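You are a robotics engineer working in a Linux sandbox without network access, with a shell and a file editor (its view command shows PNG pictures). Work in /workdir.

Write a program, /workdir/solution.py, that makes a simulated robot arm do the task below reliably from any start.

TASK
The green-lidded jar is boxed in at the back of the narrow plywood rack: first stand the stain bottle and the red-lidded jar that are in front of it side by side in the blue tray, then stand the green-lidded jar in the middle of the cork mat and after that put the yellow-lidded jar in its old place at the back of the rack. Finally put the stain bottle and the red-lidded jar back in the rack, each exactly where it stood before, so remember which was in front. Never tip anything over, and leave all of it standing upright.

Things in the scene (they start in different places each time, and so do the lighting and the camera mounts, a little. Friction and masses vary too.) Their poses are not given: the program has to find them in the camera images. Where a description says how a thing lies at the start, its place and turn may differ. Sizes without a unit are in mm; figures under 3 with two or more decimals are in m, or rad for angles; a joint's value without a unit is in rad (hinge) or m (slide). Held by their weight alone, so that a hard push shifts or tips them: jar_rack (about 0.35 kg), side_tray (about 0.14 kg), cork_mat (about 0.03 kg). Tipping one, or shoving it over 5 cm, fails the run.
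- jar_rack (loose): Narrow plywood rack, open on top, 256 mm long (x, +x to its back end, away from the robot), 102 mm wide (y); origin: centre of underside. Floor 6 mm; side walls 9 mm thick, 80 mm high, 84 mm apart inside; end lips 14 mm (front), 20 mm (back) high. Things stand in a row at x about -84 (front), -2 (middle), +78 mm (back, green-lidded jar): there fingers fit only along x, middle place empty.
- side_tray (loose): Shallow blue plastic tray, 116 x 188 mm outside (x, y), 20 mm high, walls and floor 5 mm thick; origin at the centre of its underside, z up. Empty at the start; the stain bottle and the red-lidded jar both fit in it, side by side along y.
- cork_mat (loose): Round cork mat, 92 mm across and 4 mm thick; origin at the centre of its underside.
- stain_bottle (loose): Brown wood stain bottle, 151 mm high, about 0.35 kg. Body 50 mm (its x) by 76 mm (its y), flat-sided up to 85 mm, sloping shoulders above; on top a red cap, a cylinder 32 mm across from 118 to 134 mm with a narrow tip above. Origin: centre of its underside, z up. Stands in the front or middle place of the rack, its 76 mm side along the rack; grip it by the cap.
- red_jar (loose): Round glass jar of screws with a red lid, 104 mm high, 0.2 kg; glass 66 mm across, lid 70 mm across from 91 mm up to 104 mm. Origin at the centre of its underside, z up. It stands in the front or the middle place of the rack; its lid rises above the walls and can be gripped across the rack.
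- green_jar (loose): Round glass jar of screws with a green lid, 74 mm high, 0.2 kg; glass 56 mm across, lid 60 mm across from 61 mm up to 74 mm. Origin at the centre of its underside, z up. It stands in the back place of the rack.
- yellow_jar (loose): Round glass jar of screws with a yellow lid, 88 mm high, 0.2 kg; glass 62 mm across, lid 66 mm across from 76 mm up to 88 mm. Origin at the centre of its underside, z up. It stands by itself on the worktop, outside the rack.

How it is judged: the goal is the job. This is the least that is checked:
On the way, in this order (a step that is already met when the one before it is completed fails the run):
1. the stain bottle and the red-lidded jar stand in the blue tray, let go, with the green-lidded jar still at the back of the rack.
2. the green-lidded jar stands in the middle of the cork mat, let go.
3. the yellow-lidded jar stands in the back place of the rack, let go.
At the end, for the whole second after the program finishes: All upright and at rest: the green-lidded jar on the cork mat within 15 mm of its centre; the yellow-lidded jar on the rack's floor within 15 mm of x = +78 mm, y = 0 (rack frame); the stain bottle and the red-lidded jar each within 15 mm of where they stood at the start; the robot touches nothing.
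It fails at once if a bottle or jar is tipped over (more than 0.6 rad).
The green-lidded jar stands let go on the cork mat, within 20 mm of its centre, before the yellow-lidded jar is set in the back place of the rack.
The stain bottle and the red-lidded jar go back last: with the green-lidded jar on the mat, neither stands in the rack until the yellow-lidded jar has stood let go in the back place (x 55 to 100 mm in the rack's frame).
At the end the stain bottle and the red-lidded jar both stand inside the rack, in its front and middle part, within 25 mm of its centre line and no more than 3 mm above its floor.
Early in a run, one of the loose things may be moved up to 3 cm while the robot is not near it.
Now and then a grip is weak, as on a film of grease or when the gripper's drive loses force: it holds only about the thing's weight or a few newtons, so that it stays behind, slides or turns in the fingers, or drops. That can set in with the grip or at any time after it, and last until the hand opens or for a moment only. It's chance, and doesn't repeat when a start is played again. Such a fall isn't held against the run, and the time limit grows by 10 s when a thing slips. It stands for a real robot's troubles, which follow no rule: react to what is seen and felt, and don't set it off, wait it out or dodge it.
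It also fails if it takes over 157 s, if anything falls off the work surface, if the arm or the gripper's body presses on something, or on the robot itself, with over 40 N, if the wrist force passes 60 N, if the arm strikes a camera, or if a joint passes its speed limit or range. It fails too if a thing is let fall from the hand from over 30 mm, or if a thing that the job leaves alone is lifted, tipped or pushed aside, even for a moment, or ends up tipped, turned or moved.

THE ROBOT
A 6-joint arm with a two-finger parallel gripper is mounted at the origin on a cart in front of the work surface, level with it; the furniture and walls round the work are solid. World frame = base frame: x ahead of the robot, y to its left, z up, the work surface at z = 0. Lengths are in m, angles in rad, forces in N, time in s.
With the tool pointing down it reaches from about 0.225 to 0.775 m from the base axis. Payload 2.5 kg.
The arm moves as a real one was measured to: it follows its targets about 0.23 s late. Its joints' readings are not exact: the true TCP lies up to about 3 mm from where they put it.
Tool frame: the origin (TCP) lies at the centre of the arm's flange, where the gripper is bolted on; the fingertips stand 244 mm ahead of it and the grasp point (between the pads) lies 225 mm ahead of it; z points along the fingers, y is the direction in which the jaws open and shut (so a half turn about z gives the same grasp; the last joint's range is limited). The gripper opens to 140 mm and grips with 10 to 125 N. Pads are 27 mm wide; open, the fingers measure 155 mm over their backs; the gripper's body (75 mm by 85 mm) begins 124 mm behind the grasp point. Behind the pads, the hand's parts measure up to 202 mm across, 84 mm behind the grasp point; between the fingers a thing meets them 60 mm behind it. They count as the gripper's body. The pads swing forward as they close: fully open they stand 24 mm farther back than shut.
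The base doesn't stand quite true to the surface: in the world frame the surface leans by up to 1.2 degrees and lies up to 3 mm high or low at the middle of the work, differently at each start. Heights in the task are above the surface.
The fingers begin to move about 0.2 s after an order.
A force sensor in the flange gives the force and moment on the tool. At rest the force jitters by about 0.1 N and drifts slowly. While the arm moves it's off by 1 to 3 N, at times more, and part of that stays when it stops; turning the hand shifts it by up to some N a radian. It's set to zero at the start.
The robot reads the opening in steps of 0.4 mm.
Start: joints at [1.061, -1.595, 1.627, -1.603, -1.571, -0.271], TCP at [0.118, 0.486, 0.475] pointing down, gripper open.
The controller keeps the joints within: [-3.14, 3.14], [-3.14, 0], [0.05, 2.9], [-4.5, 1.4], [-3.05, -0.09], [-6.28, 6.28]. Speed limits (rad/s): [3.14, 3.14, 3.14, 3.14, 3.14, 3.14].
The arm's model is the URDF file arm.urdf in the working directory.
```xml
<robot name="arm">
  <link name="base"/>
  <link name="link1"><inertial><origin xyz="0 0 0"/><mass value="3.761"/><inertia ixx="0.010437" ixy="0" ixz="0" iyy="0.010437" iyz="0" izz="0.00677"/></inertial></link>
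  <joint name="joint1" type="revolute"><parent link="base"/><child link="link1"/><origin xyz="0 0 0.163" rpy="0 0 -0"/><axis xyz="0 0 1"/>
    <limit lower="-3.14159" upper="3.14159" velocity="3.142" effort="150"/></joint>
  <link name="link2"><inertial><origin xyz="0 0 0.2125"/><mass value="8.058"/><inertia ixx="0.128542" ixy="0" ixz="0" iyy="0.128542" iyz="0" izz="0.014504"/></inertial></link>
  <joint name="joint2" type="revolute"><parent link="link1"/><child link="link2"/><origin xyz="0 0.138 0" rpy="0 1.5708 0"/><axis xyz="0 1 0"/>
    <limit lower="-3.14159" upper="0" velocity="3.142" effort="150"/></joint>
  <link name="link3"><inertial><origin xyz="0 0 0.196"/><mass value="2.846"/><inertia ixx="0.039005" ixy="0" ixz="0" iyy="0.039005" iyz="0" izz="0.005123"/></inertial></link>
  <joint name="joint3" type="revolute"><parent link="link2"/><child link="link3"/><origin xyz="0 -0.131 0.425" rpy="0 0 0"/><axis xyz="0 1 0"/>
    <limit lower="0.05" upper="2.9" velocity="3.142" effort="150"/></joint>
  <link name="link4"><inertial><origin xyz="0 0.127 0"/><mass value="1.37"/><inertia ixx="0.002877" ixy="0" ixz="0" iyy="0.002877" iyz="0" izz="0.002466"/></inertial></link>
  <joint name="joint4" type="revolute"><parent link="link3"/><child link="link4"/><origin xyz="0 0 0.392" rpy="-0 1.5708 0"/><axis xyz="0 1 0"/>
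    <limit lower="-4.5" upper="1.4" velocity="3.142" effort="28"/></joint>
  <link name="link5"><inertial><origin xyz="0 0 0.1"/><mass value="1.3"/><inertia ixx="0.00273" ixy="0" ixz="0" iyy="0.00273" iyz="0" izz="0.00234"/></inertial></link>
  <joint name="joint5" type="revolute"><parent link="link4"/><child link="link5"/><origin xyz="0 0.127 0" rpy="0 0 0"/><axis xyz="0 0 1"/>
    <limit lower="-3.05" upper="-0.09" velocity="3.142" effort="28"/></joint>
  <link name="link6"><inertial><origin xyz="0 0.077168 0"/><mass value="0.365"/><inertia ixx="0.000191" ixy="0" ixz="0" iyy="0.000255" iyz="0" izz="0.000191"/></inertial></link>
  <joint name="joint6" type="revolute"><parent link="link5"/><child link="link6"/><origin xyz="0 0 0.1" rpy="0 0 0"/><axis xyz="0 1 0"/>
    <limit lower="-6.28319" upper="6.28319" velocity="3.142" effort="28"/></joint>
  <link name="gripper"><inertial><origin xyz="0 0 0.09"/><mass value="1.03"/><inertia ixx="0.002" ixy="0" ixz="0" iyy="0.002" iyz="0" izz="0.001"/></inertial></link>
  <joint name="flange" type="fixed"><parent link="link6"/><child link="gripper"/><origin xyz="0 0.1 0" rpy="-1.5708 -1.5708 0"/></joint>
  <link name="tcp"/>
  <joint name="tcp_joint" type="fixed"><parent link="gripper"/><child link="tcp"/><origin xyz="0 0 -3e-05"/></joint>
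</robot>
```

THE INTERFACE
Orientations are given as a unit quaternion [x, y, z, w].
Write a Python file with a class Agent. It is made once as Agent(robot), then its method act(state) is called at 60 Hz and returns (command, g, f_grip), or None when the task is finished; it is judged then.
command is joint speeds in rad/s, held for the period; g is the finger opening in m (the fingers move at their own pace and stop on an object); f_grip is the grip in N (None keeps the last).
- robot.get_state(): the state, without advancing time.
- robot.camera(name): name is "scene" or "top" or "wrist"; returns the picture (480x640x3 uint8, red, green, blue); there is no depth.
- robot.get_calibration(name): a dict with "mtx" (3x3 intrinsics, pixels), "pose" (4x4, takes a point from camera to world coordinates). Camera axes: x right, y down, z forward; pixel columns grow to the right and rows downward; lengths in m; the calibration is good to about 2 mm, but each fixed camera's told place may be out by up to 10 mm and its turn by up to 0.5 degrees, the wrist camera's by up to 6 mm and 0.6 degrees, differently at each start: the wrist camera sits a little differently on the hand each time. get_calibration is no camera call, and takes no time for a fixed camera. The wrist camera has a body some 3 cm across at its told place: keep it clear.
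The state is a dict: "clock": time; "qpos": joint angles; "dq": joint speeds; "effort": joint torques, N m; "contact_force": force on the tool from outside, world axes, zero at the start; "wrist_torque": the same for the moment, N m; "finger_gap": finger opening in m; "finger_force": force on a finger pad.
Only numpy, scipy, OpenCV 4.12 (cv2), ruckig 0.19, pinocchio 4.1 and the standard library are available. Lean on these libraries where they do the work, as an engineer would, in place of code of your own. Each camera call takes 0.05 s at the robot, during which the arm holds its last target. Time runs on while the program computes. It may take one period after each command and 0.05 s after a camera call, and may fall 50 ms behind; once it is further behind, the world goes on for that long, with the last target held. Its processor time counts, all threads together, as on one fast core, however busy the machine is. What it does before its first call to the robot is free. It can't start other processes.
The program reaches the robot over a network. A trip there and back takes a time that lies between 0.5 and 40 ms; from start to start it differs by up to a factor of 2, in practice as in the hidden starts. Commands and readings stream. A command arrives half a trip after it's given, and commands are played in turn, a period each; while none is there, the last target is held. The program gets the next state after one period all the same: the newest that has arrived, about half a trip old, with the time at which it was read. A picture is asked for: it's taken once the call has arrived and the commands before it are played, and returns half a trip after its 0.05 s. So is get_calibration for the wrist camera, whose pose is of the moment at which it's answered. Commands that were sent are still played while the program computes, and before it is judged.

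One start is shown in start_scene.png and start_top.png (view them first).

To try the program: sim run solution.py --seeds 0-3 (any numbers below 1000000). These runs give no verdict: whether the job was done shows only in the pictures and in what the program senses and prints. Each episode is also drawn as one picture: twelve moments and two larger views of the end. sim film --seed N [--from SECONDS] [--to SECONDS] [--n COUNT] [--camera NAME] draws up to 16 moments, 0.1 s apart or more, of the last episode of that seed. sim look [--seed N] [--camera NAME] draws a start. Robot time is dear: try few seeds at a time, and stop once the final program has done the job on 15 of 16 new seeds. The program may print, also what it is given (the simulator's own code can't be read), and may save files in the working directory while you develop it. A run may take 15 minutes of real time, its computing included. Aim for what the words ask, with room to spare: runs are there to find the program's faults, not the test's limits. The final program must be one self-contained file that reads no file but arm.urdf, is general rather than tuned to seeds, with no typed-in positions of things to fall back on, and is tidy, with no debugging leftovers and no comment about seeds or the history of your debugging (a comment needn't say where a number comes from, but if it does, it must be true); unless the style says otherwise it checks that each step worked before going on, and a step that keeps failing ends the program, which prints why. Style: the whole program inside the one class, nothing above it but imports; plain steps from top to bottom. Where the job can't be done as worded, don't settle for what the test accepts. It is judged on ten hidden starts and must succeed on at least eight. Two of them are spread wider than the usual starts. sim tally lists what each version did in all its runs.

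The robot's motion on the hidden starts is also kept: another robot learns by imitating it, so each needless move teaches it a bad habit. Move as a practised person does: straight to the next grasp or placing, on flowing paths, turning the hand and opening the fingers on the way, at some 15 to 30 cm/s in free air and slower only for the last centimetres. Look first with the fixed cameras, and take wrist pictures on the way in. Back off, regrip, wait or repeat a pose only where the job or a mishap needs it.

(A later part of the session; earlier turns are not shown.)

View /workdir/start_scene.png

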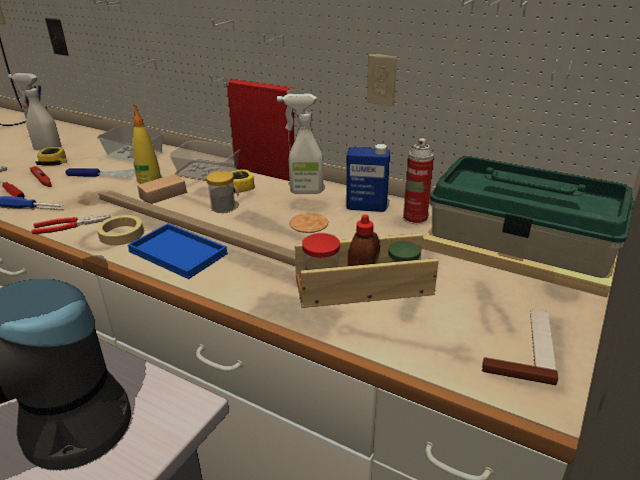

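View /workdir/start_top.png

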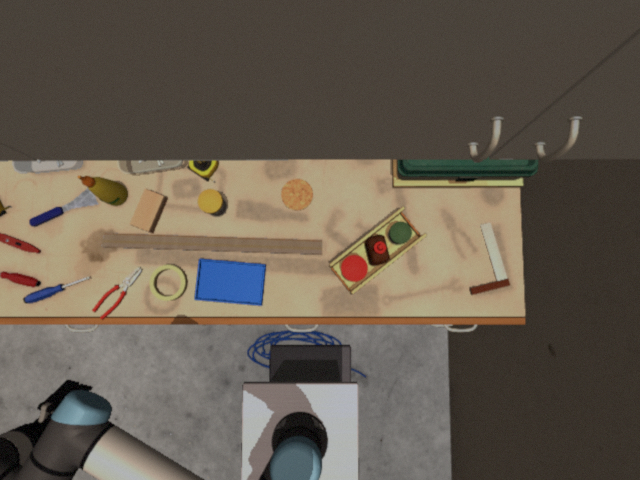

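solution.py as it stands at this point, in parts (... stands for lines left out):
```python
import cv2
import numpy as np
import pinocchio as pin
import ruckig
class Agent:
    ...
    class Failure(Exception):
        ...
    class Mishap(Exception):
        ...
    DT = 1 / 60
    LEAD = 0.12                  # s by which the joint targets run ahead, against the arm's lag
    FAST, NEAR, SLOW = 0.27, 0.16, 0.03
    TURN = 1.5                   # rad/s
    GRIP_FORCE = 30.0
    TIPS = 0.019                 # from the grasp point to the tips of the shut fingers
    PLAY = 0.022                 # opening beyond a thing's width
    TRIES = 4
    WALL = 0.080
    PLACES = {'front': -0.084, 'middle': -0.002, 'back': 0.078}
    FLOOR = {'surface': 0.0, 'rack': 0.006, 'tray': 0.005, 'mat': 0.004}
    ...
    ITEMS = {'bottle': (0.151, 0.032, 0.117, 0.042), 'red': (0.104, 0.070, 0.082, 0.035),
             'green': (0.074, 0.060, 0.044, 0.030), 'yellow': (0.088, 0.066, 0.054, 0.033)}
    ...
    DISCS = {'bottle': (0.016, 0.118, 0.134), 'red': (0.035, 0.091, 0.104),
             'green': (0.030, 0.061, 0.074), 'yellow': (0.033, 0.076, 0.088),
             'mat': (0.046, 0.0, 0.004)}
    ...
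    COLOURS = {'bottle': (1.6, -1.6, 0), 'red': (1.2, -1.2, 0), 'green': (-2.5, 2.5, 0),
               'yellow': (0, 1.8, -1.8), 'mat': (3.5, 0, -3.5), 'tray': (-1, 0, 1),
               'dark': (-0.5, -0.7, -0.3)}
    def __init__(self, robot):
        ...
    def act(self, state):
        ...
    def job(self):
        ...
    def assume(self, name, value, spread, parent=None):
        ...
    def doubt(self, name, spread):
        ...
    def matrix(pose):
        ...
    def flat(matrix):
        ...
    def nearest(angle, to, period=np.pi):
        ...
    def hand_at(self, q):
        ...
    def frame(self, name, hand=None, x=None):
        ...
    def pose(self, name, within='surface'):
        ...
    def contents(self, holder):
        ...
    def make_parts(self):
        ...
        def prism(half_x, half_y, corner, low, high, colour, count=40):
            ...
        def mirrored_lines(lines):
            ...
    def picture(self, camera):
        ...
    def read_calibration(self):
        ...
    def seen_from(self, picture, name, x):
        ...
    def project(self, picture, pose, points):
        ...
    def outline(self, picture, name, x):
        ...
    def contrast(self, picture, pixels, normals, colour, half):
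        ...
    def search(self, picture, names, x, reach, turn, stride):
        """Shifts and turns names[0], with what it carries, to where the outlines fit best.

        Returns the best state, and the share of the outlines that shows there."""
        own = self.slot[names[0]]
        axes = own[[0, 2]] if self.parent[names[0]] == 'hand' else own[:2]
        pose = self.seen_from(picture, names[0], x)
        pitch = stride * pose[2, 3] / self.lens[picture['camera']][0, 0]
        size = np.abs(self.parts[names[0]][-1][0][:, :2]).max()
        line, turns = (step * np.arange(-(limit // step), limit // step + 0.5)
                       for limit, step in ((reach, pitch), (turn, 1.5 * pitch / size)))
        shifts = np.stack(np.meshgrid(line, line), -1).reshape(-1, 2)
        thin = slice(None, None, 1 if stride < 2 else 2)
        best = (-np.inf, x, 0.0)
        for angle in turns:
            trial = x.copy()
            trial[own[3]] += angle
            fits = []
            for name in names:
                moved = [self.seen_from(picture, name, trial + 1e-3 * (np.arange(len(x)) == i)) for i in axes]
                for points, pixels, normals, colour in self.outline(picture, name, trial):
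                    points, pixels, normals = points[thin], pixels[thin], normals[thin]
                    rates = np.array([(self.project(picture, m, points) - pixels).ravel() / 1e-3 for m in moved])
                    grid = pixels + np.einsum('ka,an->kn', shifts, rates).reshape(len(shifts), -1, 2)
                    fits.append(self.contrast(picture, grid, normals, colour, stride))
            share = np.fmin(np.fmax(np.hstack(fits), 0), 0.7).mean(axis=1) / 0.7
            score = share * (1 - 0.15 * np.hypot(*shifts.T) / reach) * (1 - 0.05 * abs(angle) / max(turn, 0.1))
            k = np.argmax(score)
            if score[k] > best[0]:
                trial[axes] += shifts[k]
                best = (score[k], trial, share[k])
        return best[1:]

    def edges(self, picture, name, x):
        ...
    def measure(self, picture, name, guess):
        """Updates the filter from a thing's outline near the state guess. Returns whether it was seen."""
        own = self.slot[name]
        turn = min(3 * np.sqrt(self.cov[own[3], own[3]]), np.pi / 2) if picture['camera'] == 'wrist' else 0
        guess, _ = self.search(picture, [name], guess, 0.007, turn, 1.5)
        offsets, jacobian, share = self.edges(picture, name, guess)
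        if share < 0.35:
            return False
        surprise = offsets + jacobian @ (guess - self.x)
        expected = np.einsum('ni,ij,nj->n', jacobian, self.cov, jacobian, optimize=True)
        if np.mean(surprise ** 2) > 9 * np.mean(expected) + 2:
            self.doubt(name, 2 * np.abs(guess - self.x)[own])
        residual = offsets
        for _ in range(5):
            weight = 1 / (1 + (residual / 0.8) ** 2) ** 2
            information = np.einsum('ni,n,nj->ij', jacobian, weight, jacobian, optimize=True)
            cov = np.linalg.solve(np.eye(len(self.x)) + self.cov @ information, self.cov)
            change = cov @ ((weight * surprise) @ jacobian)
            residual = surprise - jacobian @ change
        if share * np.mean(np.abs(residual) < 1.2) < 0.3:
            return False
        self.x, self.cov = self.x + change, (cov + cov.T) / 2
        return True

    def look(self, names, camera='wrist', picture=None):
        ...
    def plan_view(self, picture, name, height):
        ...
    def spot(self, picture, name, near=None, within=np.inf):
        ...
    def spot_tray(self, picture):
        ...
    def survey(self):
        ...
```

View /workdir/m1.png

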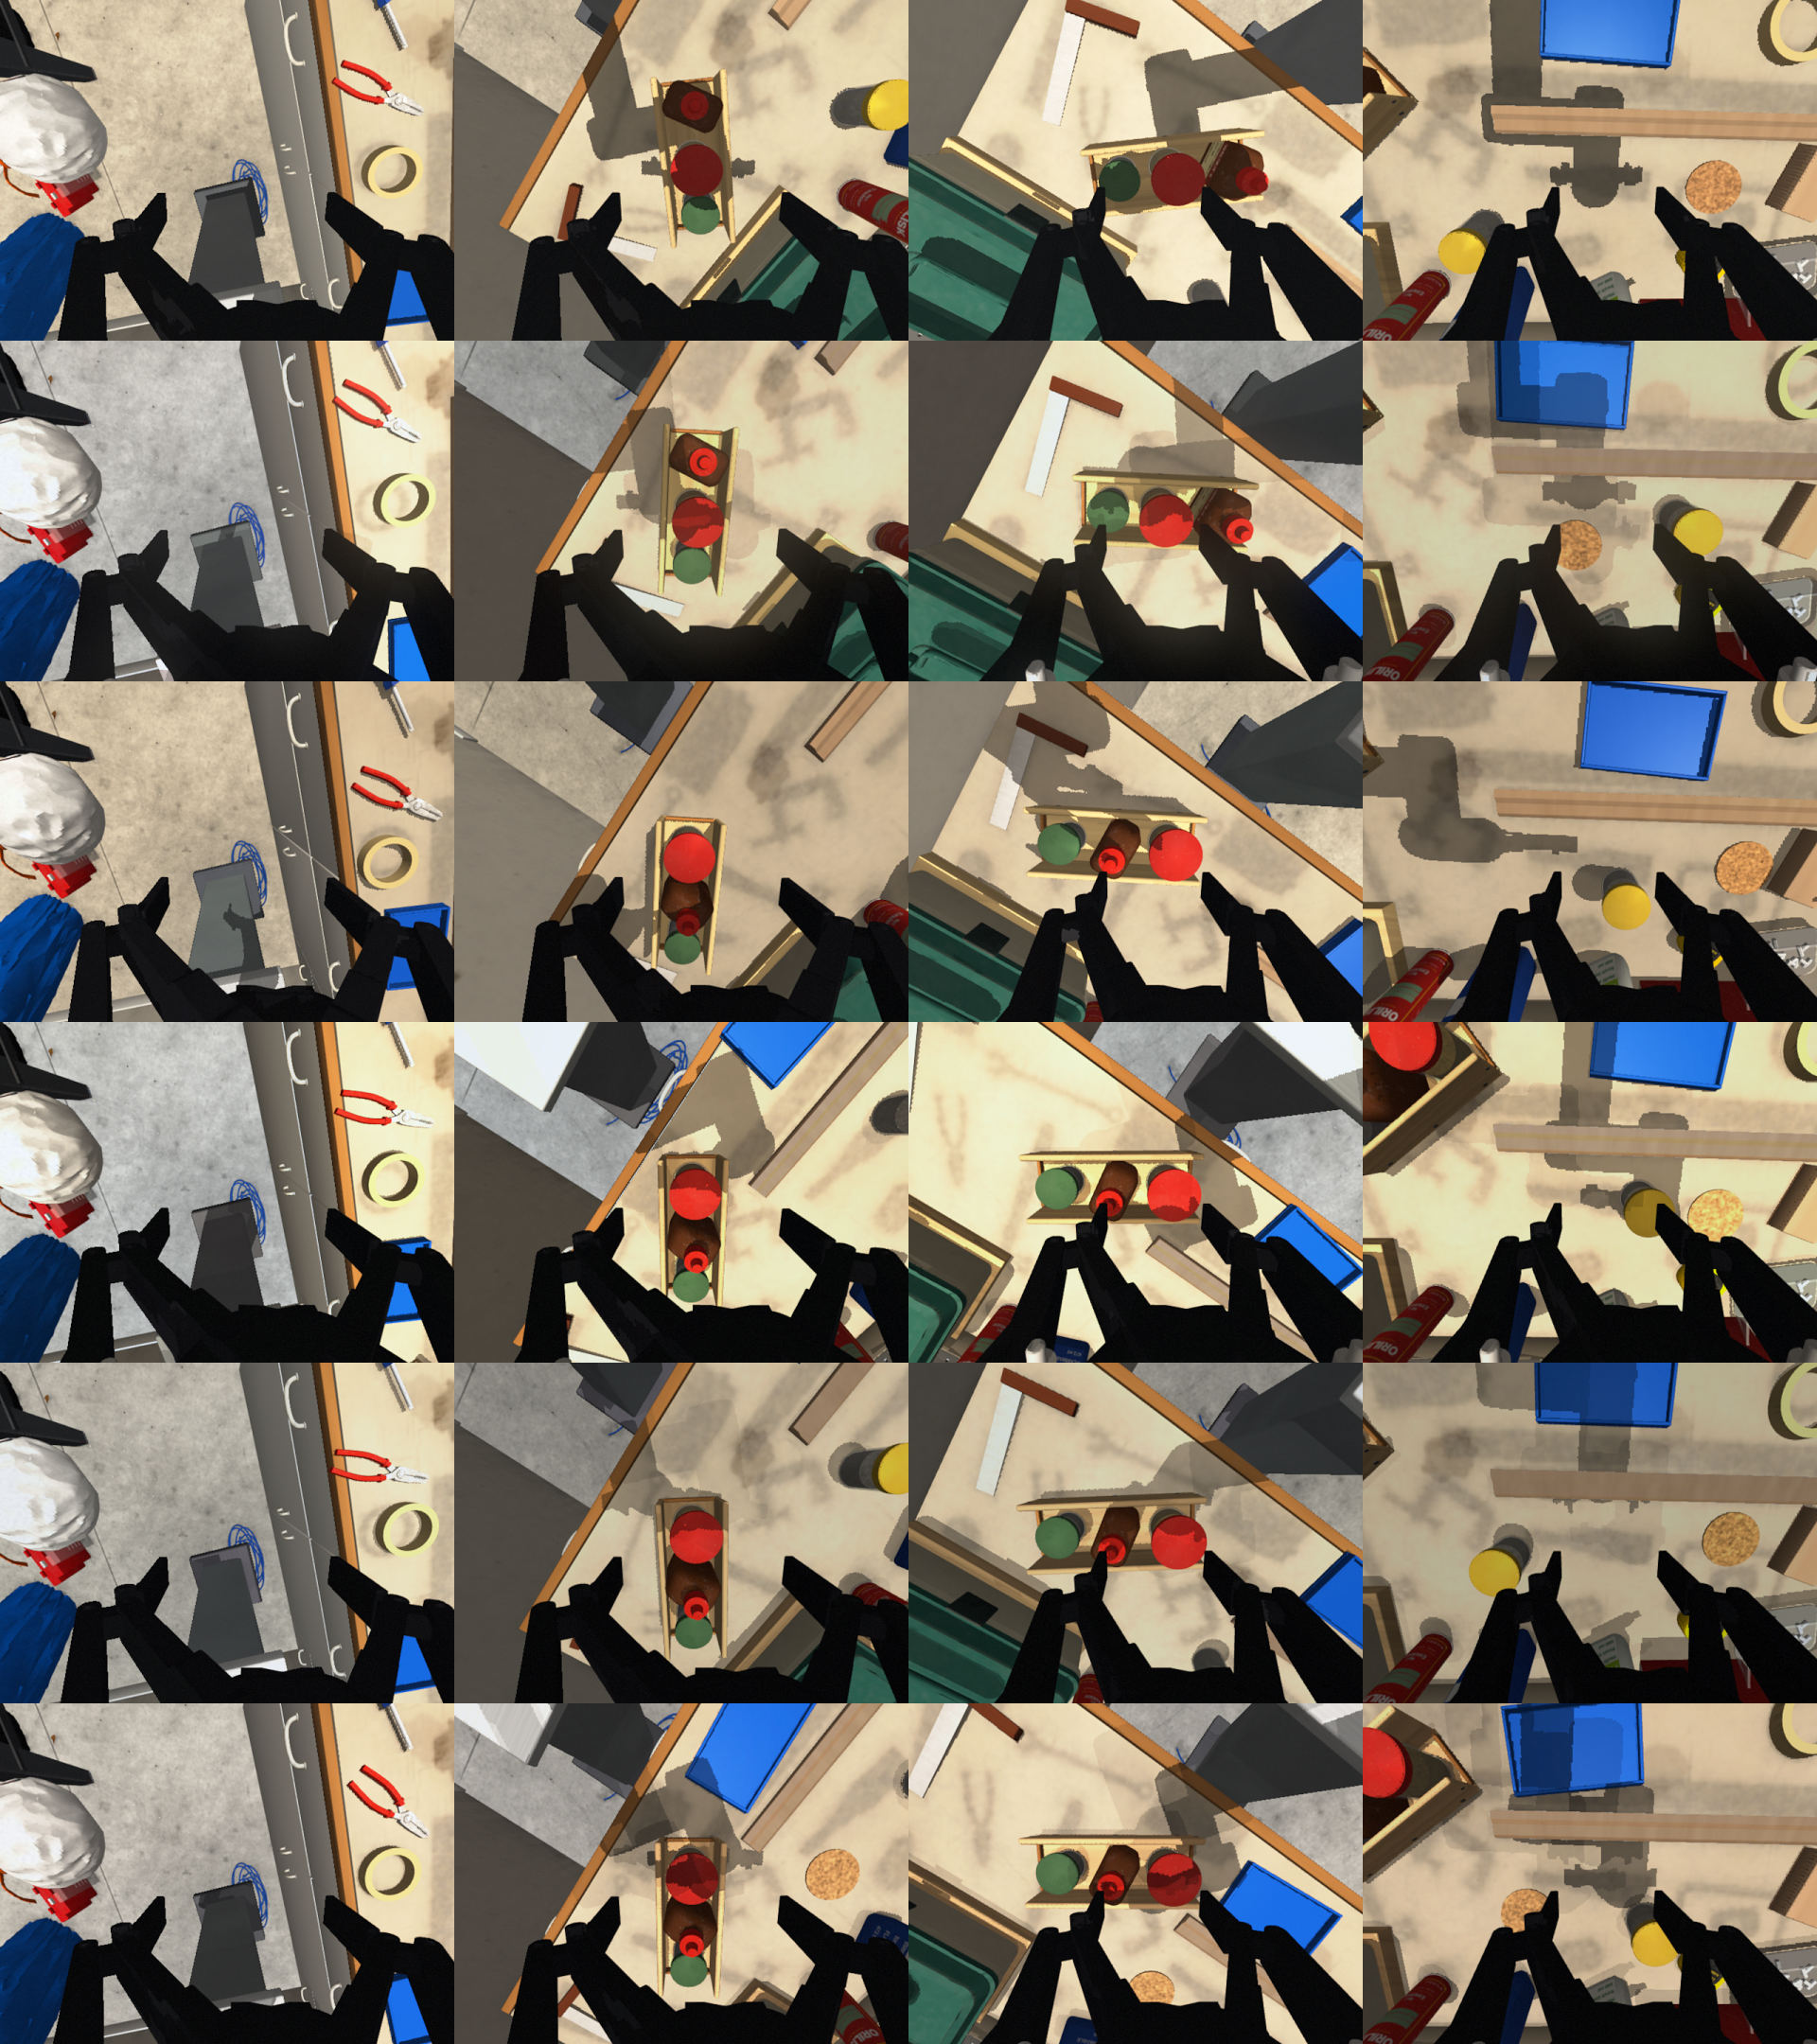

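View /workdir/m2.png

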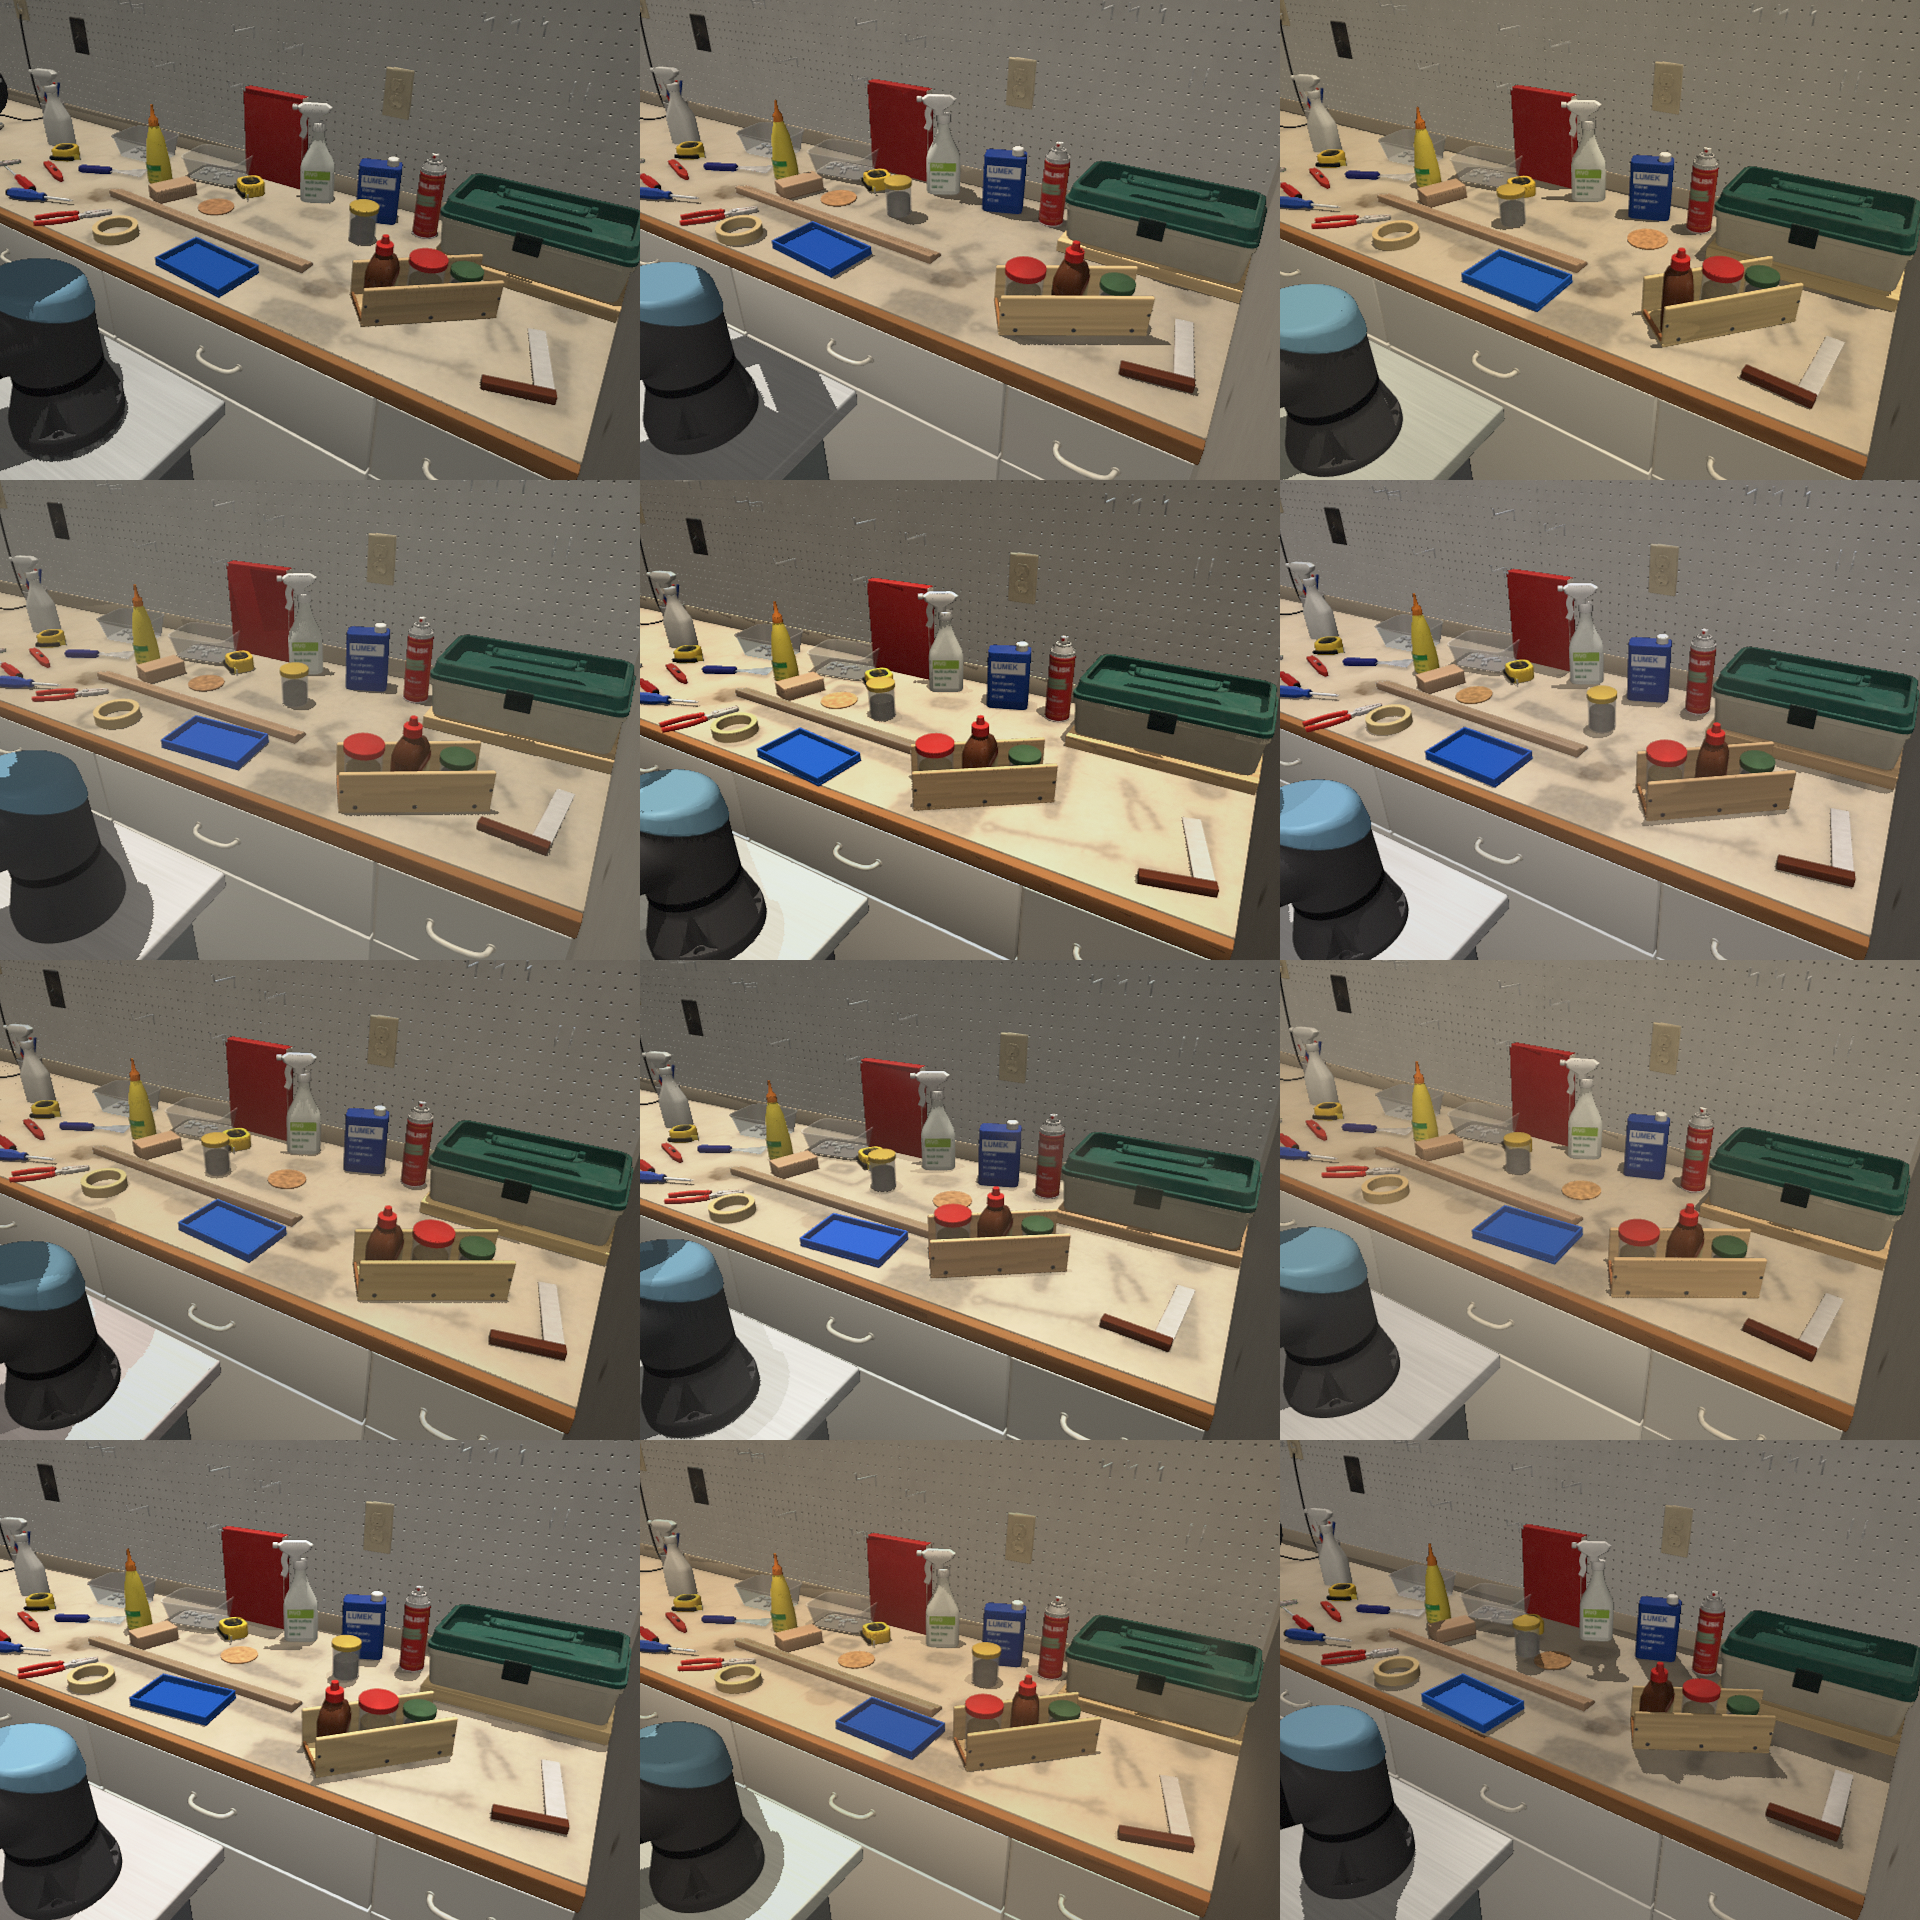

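```bash
cd /workdir; python - <<'E'
s=open('solution.py').read()
s=s.replace("""        axes = own[[0, 2]] if self.parent[names[0]] == 'hand' else own[:2]
""","""        axes = own[[0, 2]] if self.parent[names[0]] == 'hand' else own[:2]
        if names[0] == 'fingers':
            axes = self.slot['wrist'][:2]
""")
a=s.index("        guess, _ = self.search(picture, [name], guess, 0.007");b=s.index("        if share * np.mean")
s=s[:a]+"""        guess, _ = self.search(picture, [name], guess, 0.007, turn, 1.5)
        prior = self.cov.copy()
        for first in (True, False):
            residual, jacobian, share = self.edges(picture, name, guess)
            if share < 0.3:
                return False
            surprise = residual + jacobian @ (guess - self.x)
            if first and np.mean(surprise ** 2) > 9 * np.mean(np.sum(jacobian @ prior * jacobian, axis=1)) + 2:
                prior[own, own] += np.square(2 * (guess - self.x)[own])
            for scale in (3.0, 1.5, 1.0, 1.0):
                weight = 1 / (1 + (residual / scale) ** 2) ** 2
                cov = np.linalg.solve(np.eye(len(guess)) + prior @ (jacobian.T * weight @ jacobian), prior)
                change = cov @ ((weight * surprise) @ jacobian)
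                residual = surprise - jacobian @ change
            guess = self.x + change
"""+s[b:]
s=s.replace("self.x, self.cov = self.x + change, (cov","self.x, self.cov = guess, (cov")
open('solution.py','w').write(s)
E
python off.py && python -c "
import cv2,numpy as np
a=cv2.imread('m1.png');b=cv2.imread('m2.png');cv2.imwrite('m1.png',np.vstack([a[:1140],b[:600,:a.shape[1]]]))"
```

```text
['bottle', 'red'] 0.118 [0.93, 0.91, 0.95, 0.94] [ 0.1 -1.2  3.6  0.5 -0.4  1.6] [-0.   0.   0.1  0. ] [0.] [ 592.5 -374.3] [707.  -99.6] [643.3 288.1] [409.5 107. ]
['red', 'bottle'] 0.089 [0.86, 0.93, 0.94, 0.91] [-1.4 -4.2 -0.2  1.6 -0.6 -1.9] [-0. -0.  0.  0.] [0.] [ 536.1 -431.4] [674.  135.2] [659.6 318.7] [437.2 173.1]
['bottle', 'red'] 0.088 [0.93, 0.91, 0.95, 0.95] [ 3.6 -3.   1.6  1.2  1.7  2.4] [-0.  0.  0.  0.] [0.] [ 569.6 -392.2] [613.4 202.9] [ 703.1 -106.8] [414.1  38.8]
['red', 'bottle'] 0.085 [0.88, 0.92, 0.95, 0.94] [-1.  -3.9  1.9  1.8 -0.8  3.2] [-0.  -0.   0.1  0. ] [0.] [ 507.2 -390.3] [673.6  38.6] [655.8 296.7] [433.   86.6]
['red', 'bottle'] 0.088 [0.87, 0.86, 0.95, 0.89] [-1.4  3.6  0.1 -2.  -1.1 -2.8] [ 0. -0. -0.  0.] [0.] [ 508.5 -245.1] [625.4 161.1] [641.1 311. ] [394.2 185.7]
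['red', 'bottle'] 0.089 [0.93, 0.65, 0.94, 0.94] [-1.6 -2.2  4.9  0.9 -0.7  3.2] [-0.  -0.   0.1  0. ] [0.] [ 561.7 -404.9] [642.1 -45.5] [622.7 314.8] [407.4 114.4]
['bottle', 'red'] 0.087 [0.93, 0.9, 0.95, 0.91] [-0.1  1.4 -2.5 -0.8  0.1  4.4] [ 0.  -0.  -0.1  0. ] [0.] [ 514.8 -417.3] [620.5 231.1] [667.4  63.4] [423.2  39.5]
['red', 'bottle'] 0.089 [0.9, 0.92, 0.94, 0.95] [ 1.2 -1.3  2.8  0.5  0.   1.3] [-0.   0.   0.1  0. ] [0.] [ 551.  -278.1] [667.5 168.3] [683.3 -18.4] [425.3  67. ]
['red', 'bottle'] 0.085 [0.93, 0.9, 0.94, 0.96] [ 3.7 -3.  -2.3  0.9  1.2  0.5] [-0.  0. -0.  0.] [0.] [ 504.4 -376.4] [667.5 203.1] [658.5  15.7] [431.5   2.1]
['bottle', 'red'] 0.085 [0.93, 0.91, 0.94, 0.95] [-2.4 -0.   3.   0.5 -1.6  0.4] [ 0.  -0.   0.1  0. ] [0.] [ 543.6 -310.1] [716.9 -79.5] [682.5 194.3] [445.2 168.6]
['red', 'bottle'] 0.087 [0.85, 0.89, 0.95, 0.94] [ 1.2 -2.4  2.4  0.8  0.8 -1.6] [-0.   0.   0.1  0. ] [0.] [ 564.9 -323.5] [705.  -87.7] [636.5 239.9] [425.9 -15.3]
['bottle', 'red'] 0.088 [0.93, 0.93, 0.94, 0.95] [-2.4 -4.5 -1.6  1.4 -1.3 -2.8] [-0. -0. -0.  0.] [0.] [ 584.4 -354.6] [644.  202.7] [645.6 127.6] [386.9 151.1]
```

View /workdir/m1.png

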